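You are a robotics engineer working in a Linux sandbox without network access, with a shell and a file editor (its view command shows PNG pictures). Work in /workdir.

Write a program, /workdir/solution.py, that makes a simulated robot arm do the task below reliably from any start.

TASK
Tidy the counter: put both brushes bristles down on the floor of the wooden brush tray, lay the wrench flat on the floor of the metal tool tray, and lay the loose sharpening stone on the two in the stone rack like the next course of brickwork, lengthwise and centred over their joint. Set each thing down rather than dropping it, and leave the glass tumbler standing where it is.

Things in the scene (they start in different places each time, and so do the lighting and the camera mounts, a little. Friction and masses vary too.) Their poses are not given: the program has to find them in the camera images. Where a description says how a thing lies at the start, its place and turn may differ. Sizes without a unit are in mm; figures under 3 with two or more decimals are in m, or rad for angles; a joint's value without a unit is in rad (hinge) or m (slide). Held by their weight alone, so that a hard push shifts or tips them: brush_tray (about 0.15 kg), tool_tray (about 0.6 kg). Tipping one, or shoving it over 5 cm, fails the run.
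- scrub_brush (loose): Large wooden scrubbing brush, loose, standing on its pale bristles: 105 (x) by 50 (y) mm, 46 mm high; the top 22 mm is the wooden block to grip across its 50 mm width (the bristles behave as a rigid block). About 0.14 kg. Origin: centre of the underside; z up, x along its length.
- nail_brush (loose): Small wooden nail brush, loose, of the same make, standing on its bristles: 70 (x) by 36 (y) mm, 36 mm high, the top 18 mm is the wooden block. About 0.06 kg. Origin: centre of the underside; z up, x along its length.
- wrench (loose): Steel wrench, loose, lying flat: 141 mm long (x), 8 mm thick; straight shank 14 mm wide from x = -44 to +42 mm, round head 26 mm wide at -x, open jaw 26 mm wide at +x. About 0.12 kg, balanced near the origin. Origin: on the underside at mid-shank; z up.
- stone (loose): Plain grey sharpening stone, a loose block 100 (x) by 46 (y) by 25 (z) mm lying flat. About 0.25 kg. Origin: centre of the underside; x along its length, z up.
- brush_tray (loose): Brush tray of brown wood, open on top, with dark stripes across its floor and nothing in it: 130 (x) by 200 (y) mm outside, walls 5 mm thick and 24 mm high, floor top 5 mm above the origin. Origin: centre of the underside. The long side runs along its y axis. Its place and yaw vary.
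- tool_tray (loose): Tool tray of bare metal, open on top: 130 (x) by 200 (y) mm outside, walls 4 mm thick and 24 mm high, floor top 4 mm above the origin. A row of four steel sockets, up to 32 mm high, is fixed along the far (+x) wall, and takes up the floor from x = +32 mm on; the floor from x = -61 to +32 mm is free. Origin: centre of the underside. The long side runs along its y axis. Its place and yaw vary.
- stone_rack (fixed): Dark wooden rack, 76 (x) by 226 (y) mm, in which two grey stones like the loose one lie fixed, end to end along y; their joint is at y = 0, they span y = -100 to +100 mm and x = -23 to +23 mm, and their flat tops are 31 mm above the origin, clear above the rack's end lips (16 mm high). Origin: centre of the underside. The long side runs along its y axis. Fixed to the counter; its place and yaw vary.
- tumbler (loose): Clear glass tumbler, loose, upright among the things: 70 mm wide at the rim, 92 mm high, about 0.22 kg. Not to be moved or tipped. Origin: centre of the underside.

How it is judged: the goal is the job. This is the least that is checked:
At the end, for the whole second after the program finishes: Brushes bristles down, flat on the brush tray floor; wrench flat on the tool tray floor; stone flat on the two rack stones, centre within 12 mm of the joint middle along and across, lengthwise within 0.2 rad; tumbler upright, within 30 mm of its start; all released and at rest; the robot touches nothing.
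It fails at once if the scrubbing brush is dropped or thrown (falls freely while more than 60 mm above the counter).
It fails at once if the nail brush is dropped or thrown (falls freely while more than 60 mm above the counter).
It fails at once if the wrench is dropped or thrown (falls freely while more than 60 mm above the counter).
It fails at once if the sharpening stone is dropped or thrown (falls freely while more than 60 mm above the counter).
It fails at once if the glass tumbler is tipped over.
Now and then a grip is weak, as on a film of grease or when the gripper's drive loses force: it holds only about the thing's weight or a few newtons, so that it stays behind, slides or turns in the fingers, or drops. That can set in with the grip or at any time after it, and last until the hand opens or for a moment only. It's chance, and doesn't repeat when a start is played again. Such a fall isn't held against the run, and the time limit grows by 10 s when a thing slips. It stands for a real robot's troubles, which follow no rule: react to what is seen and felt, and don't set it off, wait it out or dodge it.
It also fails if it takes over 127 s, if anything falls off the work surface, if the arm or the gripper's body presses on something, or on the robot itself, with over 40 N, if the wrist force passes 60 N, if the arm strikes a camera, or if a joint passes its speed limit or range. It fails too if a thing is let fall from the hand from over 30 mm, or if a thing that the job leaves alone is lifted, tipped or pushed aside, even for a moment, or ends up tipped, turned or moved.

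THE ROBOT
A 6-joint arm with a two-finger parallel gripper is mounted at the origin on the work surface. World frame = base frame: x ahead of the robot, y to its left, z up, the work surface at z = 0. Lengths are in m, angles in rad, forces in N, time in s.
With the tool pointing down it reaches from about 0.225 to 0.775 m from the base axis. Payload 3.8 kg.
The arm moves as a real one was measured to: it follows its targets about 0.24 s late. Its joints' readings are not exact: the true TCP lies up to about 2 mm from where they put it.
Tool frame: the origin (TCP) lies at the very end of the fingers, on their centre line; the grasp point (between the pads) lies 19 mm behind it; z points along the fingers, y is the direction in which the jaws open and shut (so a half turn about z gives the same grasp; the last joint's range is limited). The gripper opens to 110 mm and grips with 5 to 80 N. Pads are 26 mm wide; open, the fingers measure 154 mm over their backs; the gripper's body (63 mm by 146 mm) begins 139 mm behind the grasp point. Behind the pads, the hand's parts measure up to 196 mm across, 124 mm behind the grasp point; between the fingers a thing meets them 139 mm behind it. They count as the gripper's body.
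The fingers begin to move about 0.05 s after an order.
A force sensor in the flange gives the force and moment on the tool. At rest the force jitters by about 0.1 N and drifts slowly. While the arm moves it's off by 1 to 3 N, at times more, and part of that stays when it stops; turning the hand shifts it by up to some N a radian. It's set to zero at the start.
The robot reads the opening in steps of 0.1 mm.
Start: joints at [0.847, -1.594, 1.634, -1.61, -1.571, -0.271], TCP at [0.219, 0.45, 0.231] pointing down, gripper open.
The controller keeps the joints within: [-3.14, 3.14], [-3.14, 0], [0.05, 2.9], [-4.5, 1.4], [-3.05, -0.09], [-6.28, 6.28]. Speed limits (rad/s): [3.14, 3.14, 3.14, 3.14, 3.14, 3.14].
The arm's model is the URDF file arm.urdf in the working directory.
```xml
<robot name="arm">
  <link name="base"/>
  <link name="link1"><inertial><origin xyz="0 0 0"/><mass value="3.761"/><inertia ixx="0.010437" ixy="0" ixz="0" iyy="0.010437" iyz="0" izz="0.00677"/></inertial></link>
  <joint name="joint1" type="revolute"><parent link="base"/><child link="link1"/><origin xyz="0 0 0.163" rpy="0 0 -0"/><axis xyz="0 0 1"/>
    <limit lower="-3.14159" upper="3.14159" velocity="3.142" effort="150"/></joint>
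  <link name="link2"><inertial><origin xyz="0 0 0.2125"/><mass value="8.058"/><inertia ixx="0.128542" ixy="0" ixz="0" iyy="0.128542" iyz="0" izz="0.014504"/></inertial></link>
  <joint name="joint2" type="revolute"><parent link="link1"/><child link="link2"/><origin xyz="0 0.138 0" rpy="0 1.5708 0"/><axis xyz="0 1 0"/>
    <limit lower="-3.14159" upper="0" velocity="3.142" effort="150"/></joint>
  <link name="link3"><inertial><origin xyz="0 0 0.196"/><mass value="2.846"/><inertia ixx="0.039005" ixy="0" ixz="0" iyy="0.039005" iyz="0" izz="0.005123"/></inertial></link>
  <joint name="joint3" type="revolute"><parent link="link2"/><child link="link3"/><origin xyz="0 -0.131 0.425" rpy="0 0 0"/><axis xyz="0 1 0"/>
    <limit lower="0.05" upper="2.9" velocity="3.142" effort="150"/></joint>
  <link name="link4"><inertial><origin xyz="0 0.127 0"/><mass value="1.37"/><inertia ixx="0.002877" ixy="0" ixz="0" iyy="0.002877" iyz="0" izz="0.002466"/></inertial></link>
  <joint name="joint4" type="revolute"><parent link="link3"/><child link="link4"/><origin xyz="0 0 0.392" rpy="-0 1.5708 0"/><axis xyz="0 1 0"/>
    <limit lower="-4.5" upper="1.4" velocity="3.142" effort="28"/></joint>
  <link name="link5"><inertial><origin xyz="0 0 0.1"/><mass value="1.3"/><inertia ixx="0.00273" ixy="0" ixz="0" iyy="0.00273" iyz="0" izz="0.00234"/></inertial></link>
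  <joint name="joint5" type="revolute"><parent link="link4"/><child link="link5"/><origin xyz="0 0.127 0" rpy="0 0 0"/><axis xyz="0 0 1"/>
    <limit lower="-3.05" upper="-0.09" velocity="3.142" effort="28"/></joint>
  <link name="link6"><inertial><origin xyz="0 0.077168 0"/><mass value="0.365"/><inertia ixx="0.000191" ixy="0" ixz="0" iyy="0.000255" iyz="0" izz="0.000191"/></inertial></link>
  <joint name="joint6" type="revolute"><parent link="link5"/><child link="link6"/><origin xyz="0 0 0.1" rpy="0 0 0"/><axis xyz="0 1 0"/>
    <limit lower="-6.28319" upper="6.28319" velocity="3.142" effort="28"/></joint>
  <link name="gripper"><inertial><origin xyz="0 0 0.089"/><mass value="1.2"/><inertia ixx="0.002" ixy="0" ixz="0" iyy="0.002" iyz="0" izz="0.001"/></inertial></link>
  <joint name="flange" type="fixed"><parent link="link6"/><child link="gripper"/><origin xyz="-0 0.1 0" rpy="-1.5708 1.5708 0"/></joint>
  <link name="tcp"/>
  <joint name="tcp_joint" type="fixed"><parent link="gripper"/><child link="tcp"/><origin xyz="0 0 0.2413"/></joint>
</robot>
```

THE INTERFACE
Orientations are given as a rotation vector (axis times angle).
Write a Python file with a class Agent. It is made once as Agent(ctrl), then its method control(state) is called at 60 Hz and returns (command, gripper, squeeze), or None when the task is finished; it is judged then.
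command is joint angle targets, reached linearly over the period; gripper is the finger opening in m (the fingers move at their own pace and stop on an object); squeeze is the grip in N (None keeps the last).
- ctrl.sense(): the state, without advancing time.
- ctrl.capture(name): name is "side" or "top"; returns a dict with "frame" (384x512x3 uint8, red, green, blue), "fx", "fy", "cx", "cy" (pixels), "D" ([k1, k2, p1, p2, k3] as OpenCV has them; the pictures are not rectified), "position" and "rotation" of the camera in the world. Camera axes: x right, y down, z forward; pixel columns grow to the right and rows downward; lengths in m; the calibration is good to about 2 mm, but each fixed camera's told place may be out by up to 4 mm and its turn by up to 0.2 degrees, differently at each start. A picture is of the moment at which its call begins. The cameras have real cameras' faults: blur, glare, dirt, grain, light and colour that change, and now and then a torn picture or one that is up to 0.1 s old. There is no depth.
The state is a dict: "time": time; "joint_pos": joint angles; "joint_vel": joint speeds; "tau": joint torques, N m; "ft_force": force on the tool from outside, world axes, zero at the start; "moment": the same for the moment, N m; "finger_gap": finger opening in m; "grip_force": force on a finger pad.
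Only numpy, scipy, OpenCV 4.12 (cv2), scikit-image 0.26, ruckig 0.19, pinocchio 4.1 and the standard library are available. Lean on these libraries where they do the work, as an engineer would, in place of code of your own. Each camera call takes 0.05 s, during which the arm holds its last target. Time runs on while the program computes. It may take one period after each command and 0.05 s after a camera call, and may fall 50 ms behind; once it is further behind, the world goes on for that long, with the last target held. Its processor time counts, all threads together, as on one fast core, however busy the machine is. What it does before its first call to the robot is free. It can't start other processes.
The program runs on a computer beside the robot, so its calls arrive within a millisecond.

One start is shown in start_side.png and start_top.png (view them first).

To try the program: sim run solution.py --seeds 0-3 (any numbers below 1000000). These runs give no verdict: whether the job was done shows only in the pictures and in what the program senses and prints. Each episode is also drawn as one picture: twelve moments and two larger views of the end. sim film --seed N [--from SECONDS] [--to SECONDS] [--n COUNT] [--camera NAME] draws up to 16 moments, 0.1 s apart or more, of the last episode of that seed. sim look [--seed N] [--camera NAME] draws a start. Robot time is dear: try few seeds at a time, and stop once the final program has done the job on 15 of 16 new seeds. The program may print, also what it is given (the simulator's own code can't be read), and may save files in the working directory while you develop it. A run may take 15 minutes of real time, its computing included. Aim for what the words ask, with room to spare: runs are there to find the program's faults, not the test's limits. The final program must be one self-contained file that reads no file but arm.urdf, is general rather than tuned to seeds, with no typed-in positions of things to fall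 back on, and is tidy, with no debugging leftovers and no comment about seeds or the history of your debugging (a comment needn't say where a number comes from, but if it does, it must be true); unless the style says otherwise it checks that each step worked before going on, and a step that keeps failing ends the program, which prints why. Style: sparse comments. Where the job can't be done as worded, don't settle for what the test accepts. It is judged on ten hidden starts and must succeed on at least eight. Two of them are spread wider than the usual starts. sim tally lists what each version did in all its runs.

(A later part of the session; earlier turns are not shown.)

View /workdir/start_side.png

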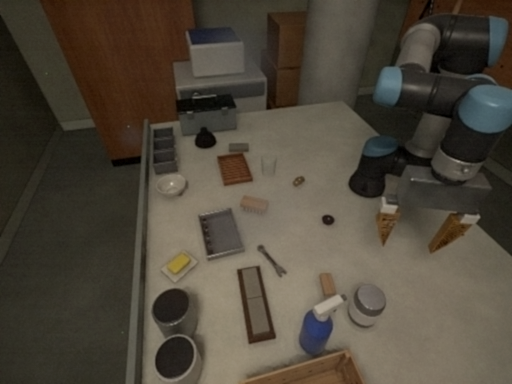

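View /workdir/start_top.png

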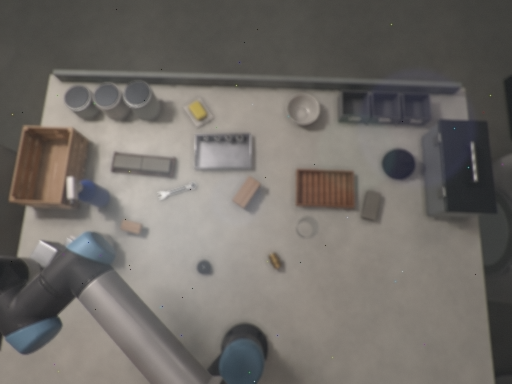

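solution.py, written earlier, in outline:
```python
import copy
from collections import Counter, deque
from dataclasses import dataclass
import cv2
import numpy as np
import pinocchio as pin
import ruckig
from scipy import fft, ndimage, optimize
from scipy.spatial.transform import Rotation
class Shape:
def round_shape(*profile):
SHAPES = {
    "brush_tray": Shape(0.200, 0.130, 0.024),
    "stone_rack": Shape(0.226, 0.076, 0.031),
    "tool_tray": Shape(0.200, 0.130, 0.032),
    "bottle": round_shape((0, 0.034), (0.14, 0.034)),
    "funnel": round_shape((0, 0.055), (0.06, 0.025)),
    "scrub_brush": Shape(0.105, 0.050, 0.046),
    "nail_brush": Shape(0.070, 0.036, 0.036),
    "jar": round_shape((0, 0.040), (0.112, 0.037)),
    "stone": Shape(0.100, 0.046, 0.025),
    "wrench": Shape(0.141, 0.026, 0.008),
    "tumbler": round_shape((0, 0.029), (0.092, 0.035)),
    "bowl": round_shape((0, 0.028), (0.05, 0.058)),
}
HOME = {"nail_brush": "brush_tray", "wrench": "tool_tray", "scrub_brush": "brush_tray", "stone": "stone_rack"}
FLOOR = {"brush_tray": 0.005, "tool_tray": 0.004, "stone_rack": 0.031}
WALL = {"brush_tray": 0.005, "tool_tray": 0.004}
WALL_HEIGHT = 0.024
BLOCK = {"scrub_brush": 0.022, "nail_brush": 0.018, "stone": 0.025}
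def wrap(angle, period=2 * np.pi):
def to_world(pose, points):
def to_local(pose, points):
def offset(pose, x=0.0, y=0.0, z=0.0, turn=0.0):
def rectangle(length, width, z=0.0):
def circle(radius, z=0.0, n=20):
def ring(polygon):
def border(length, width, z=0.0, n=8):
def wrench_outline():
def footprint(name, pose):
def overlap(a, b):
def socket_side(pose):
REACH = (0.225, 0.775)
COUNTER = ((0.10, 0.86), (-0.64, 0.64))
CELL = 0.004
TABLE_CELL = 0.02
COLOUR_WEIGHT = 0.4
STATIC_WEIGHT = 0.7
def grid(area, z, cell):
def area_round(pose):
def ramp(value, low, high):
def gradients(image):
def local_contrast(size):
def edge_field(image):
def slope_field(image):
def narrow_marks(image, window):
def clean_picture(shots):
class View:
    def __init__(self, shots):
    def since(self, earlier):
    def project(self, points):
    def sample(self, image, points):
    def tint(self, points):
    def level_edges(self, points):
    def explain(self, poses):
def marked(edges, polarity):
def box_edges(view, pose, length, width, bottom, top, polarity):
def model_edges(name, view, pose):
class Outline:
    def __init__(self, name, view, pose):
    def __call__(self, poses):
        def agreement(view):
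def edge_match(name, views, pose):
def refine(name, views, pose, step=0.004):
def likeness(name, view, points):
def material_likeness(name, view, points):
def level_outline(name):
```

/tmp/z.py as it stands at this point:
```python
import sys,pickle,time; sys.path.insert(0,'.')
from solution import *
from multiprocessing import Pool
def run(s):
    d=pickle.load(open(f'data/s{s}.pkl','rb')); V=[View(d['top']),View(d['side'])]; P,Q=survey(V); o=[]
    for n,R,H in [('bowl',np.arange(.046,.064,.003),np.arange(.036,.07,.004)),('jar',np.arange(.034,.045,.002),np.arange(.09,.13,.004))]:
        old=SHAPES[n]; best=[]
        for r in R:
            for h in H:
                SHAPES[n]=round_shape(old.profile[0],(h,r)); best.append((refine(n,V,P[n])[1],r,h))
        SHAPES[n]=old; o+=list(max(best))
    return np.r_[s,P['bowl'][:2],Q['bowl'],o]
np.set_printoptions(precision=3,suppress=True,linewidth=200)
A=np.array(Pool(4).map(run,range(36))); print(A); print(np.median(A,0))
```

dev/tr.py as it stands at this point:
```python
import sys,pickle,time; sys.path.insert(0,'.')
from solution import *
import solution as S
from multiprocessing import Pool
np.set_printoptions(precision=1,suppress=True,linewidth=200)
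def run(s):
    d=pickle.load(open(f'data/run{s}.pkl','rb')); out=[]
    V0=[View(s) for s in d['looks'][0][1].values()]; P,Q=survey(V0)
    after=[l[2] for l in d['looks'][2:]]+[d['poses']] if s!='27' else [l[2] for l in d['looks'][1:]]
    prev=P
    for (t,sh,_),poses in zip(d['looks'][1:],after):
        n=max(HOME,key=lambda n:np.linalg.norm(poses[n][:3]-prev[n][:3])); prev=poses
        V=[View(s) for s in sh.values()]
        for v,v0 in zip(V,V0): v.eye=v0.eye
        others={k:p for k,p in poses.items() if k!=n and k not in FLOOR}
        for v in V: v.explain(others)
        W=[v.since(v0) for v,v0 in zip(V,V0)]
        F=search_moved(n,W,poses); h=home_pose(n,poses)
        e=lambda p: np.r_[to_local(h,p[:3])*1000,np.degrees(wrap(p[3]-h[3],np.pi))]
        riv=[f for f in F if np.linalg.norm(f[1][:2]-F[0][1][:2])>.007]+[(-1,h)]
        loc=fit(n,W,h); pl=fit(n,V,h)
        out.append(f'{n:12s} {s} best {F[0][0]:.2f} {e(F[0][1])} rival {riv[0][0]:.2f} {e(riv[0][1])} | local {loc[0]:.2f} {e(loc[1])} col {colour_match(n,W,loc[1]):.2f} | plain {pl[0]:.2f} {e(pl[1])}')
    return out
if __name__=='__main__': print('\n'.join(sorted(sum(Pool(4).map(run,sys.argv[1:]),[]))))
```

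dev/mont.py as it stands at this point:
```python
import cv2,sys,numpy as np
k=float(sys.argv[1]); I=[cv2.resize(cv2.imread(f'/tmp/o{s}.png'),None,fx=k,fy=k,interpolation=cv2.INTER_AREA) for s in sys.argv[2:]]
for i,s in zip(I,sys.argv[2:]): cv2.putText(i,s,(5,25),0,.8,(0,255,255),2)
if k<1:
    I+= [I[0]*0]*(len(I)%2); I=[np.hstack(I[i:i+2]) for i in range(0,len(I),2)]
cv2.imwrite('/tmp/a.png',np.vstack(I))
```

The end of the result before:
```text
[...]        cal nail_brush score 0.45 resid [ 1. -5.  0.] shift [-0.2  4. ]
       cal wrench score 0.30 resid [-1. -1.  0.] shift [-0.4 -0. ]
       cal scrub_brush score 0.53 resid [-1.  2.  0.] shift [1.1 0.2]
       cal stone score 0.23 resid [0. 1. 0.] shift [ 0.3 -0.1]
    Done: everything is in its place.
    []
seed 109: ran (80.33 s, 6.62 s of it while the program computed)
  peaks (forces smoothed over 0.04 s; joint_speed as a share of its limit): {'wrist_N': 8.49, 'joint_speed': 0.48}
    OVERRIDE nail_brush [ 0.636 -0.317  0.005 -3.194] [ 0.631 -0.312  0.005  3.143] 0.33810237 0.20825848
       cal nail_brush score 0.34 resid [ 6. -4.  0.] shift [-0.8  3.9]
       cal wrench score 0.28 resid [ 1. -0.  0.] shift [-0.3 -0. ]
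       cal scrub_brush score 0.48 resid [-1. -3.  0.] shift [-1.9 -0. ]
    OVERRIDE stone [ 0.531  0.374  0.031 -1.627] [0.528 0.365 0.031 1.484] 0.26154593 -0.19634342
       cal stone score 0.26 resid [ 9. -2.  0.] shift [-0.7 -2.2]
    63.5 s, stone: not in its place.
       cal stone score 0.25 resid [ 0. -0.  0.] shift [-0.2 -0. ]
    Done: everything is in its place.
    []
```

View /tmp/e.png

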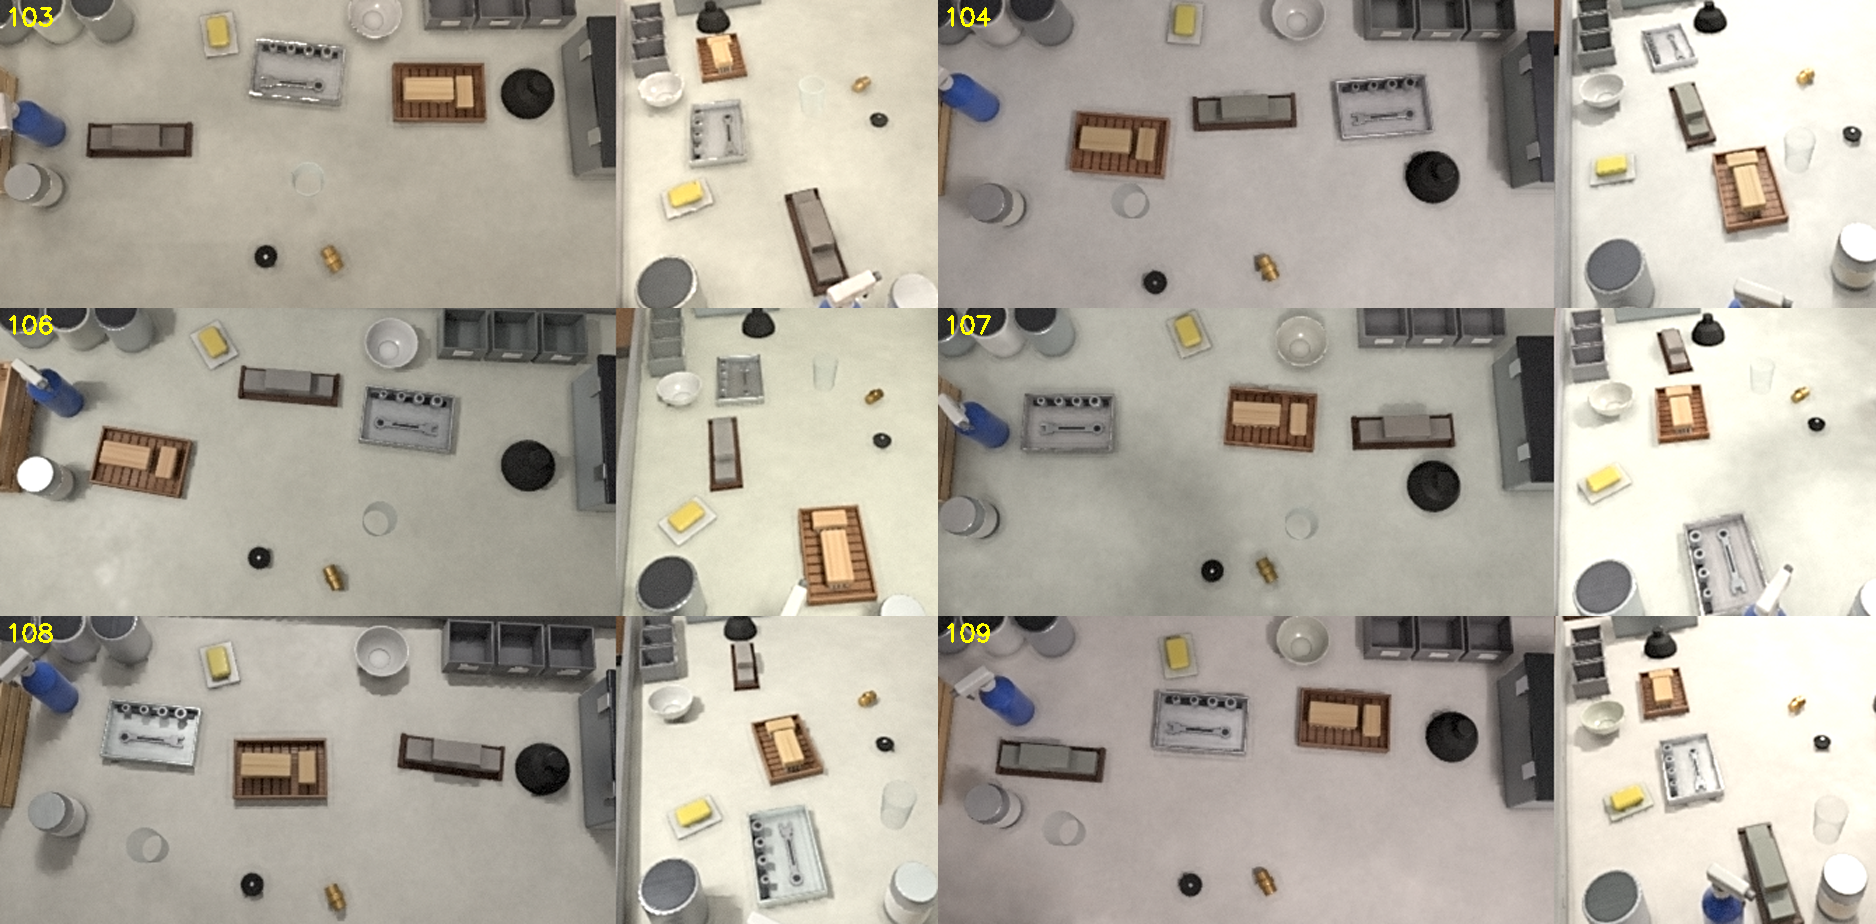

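```bash
cd /workdir; cat > dev/zoom.py <<'E'
import sys,pickle,os; sys.path.insert(0,'.')
from solution import *
from multiprocessing import Pool
name=sys.argv[1]
def load(s):
    if os.path.exists(f'data/s{s}.pkl'): d=pickle.load(open(f'data/s{s}.pkl','rb')); return [d['top'],d['side']]
    return list(pickle.load(open(f'data/run{s}.pkl','rb'))['looks'][0][1].values())
def run(s):
    sh=load(s); V=[View(x) for x in sh]; P,Q=survey(V); p=P[name]; out=[]; h=38 if 'tray' in name else 24; k=300/(2*h)
    for v,x in zip(V,sh):
        c=v.project(p[None,:3]+[0,0,.01])[0].round().astype(int); im=clean_picture(x)[c[1]-h:c[1]+h,c[0]-h:c[0]+h,::-1]
        im=cv2.resize(np.clip(im*190/np.median(im),0,255).astype(np.uint8),(300,300),interpolation=cv2.INTER_CUBIC)
        for uv in v.project(to_world(p,Outline(name,v,p).points)): cv2.circle(im,tuple(map(int,((uv-c+h+.5)*k-.5).round())),1,(0,0,255),-1)
        out.append(im)
    im=np.hstack(out); cv2.putText(im,s,(5,20),0,.7,(0,150,0),2); return im
I=Pool(4).map(run,sys.argv[2:]); I+=[I[0]*0]*(-len(I)%3)
cv2.imwrite('/tmp/a.png',np.vstack([np.hstack(I[i:i+3]) for i in range(0,len(I),3)]))
E
export OMP_NUM_THREADS=1; python dev/zoom.py tool_tray 103 104 108 109 0 3 4 6 9 12 13 22 19 24 31; cp /tmp/a.png /tmp/b.png;  python dev/zoom.py stone 109 107 103 12 24 23 33 28 29 0 3 14 25 16 9
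```

View /tmp/b.png

View /tmp/a.png

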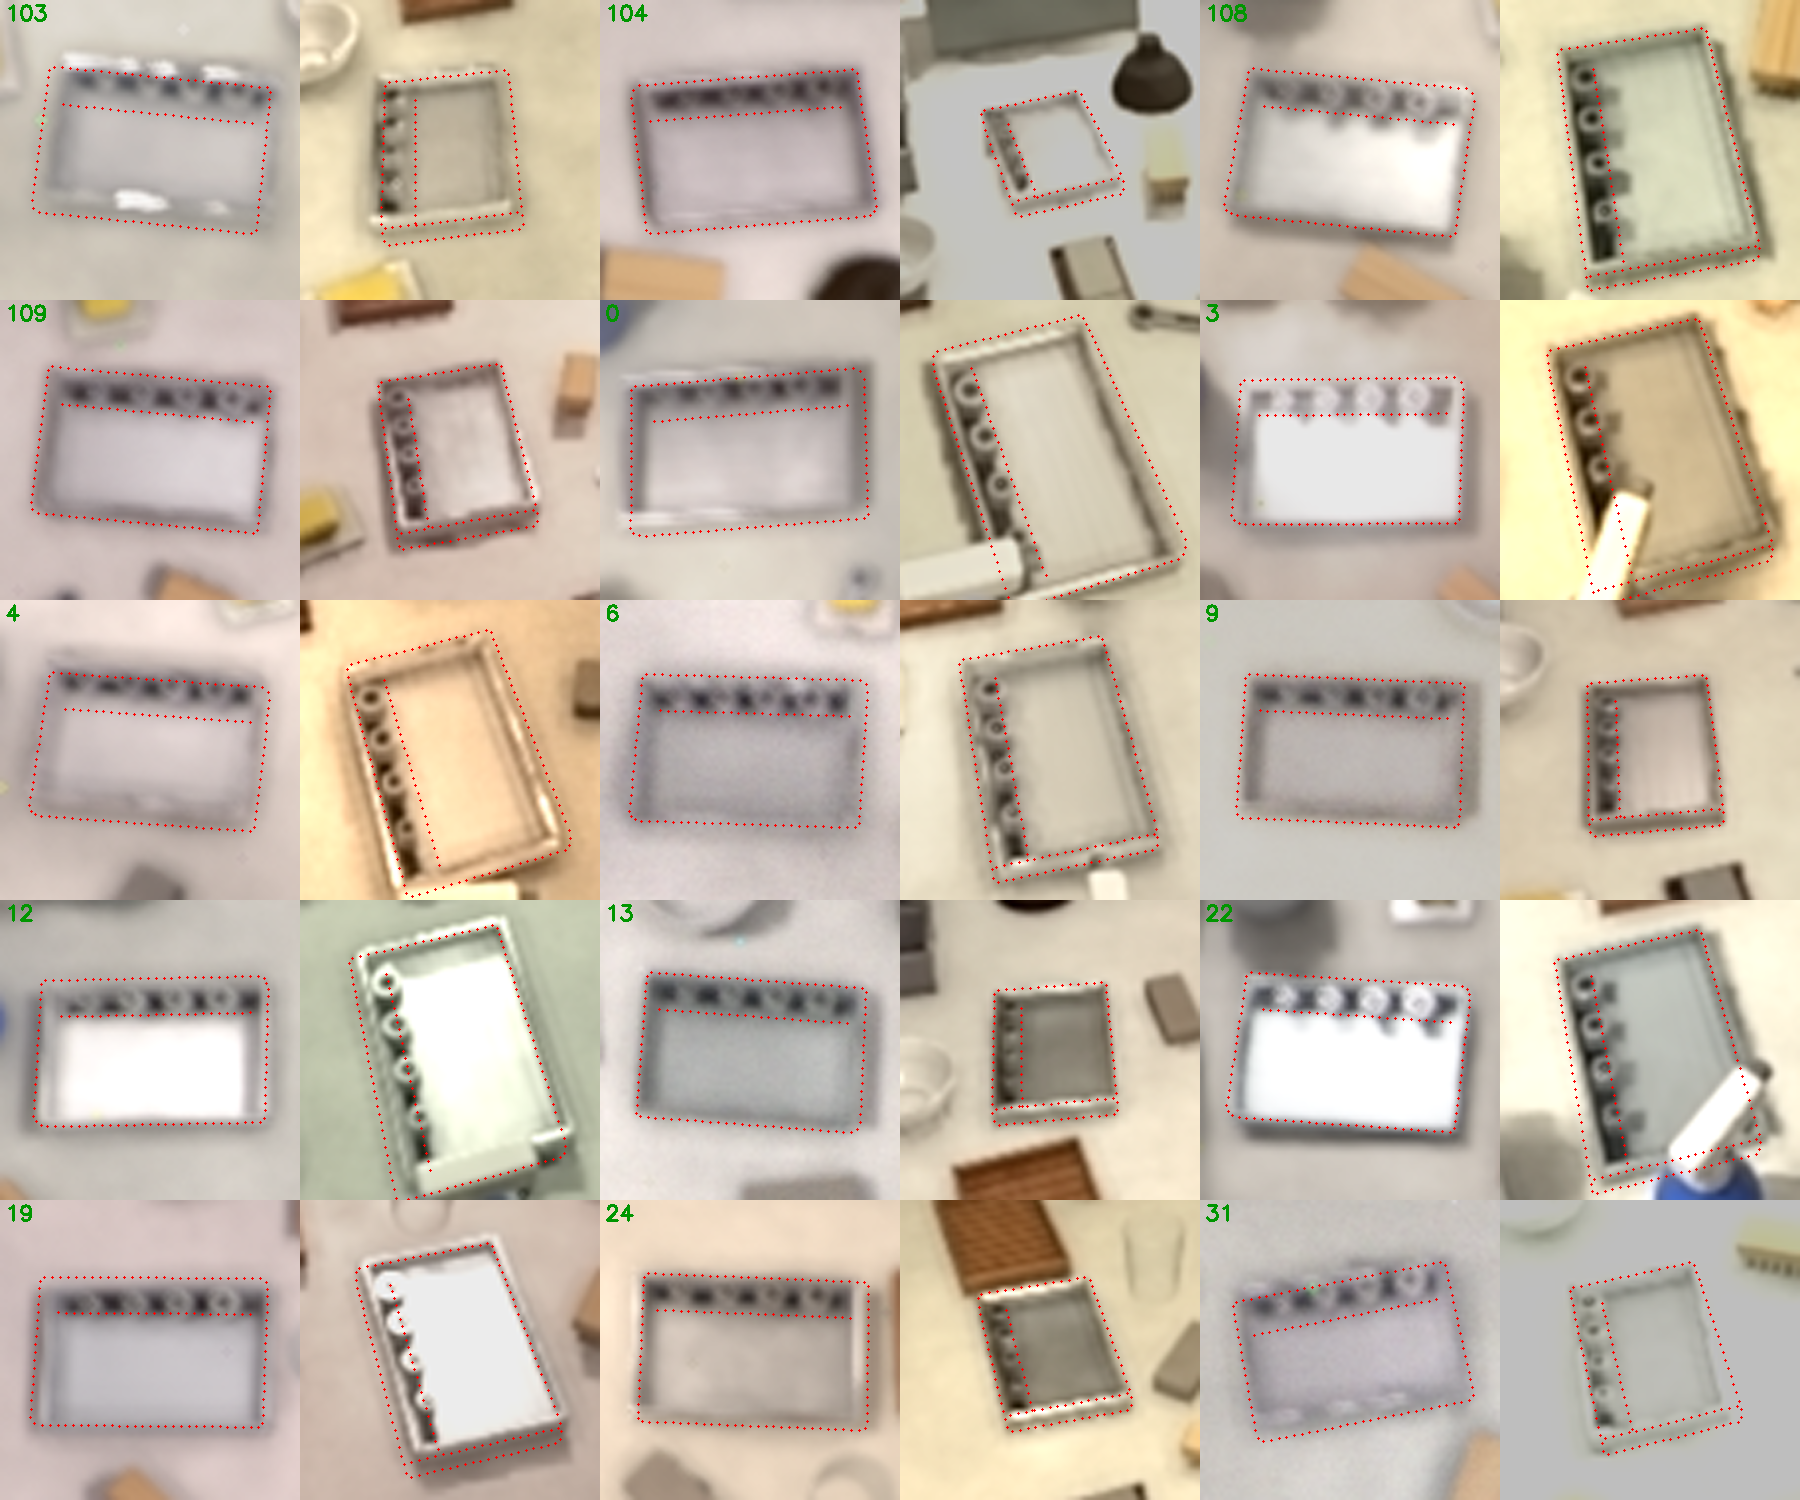

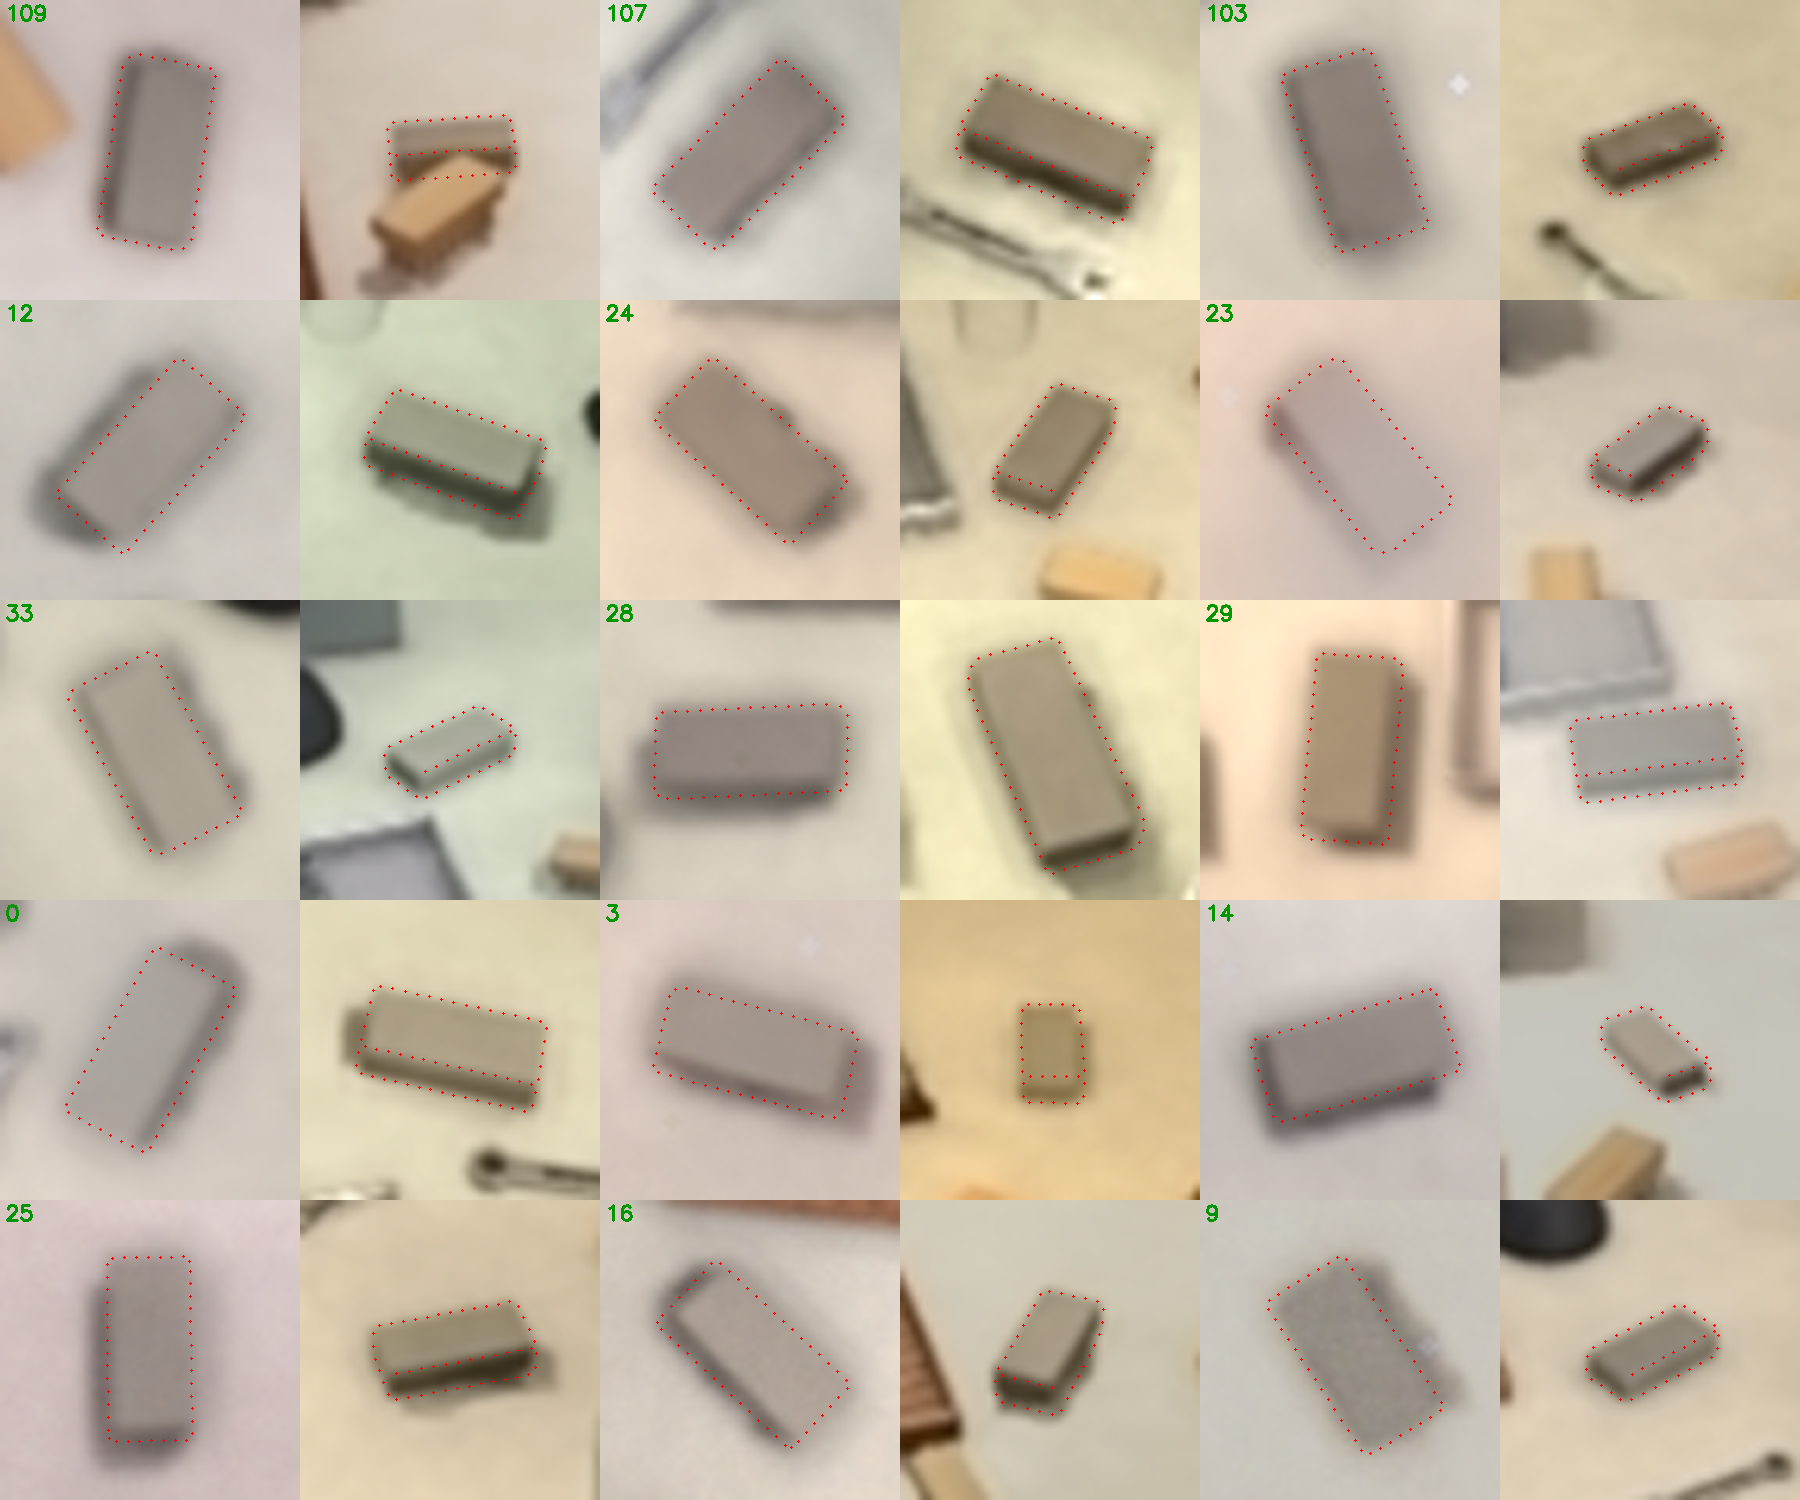

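```bash
cd /workdir; cat > /tmp/z.py <<'E'
import sys,pickle,time; sys.path.insert(0,'.')
from solution import *
from multiprocessing import Pool
def run(s):
    d=pickle.load(open(f'data/s{s}.pkl','rb')); V=[View(d['top']),View(d['side'])]; P,Q=survey(V); p=P['tool_tray']; p[3]=wrap(p[3],np.pi)%np.pi-np.pi
    assert socket_side(p)>0
    x,y=np.meshgrid(np.arange(-.12,.12,.001),np.arange(.08,-.08,-.001)); o=[]
    for v in V:
      for z in (.01,):
        g=to_world(p,np.c_[x.ravel(),y.ravel(),x.ravel()*0+z]).reshape(*x.shape,3); o.append(v.tint(g)[...,0])
    return np.hstack(o)
A=np.median(Pool(4).map(run,range(36)),0); cv2.imwrite('/tmp/a.png',cv2.resize(np.clip(230*np.exp(A),0,255),None,fx=3,fy=3))
np.set_printoptions(precision=2,suppress=True,linewidth=200)
for k in (0,240):
    print([(80-i,round(float(v),2)) for i,v in enumerate(A[:,k+50:k+190].mean(1)) if i%3==0 and i<65]); print([(i-120,round(float(v),2)) for i,v in enumerate(A[26:38,k:k+240].mean(0)) if i%4==0 and abs(i-120)>70])
E
OMP_NUM_THREADS=1 python /tmp/z.py
```

View /tmp/a.png

```text
[(80, -0.01), (77, -0.05), (74, -0.1), (71, -0.16), (68, -0.24), (65, -0.33), (62, -0.41), (59, -0.46), (56, -0.49), (53, -0.52), (50, -0.53), (47, -0.51), (44, -0.46), (41, -0.4), (38, -0.32), (35, -0.25), (32, -0.19), (29, -0.14), (26, -0.1), (23, -0.08), (20, -0.05), (17, -0.03)]
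[(-120, 0.02), (-116, 0.01), (-112, -0.0), (-108, -0.02), (-104, -0.09), (-100, -0.17), (-96, -0.25), (-92, -0.33), (-88, -0.39), (-84, -0.45), (-80, -0.52), (-76, -0.58), (-72, -0.58), (72, -0.44), (76, -0.52), (80, -0.55), (84, -0.58), (88, -0.51), (92, -0.44), (96, -0.36), (100, -0.24), (104, -0.18), (108, -0.12), (112, -0.07), (116, -0.03)]
[(80, 0.03), (77, 0.01), (74, -0.01), (71, -0.04), (68, -0.09), (65, -0.19), (62, -0.27), (59, -0.36), (56, -0.48), (53, -0.58), (50, -0.62), (47, -0.58), (44, -0.53), (41, -0.48), (38, -0.41), (35, -0.33), (32, -0.25), (29, -0.2), (26, -0.16), (23, -0.14), (20, -0.12), (17, -0.11)]
[(-120, 0.0), (-116, -0.05), (-112, -0.14), (-108, -0.19), (-104, -0.24), (-100, -0.31), (-96, -0.28), (-92, -0.23), (-88, -0.16), (-84, -0.16), (-80, -0.2), (-76, -0.36), (-72, -0.48), (72, -0.48), (76, -0.48), (80, -0.5), (84, -0.51), (88, -0.49), (92, -0.47), (96, -0.48), (100, -0.44), (104, -0.36), (108, -0.29), (112, -0.14), (116, -0.04)]
[ WARN:0@22.885] global loadsave.cpp:1063 imwrite_ Unsupported depth image for selected encoder is fallbacked to CV_8U.
```

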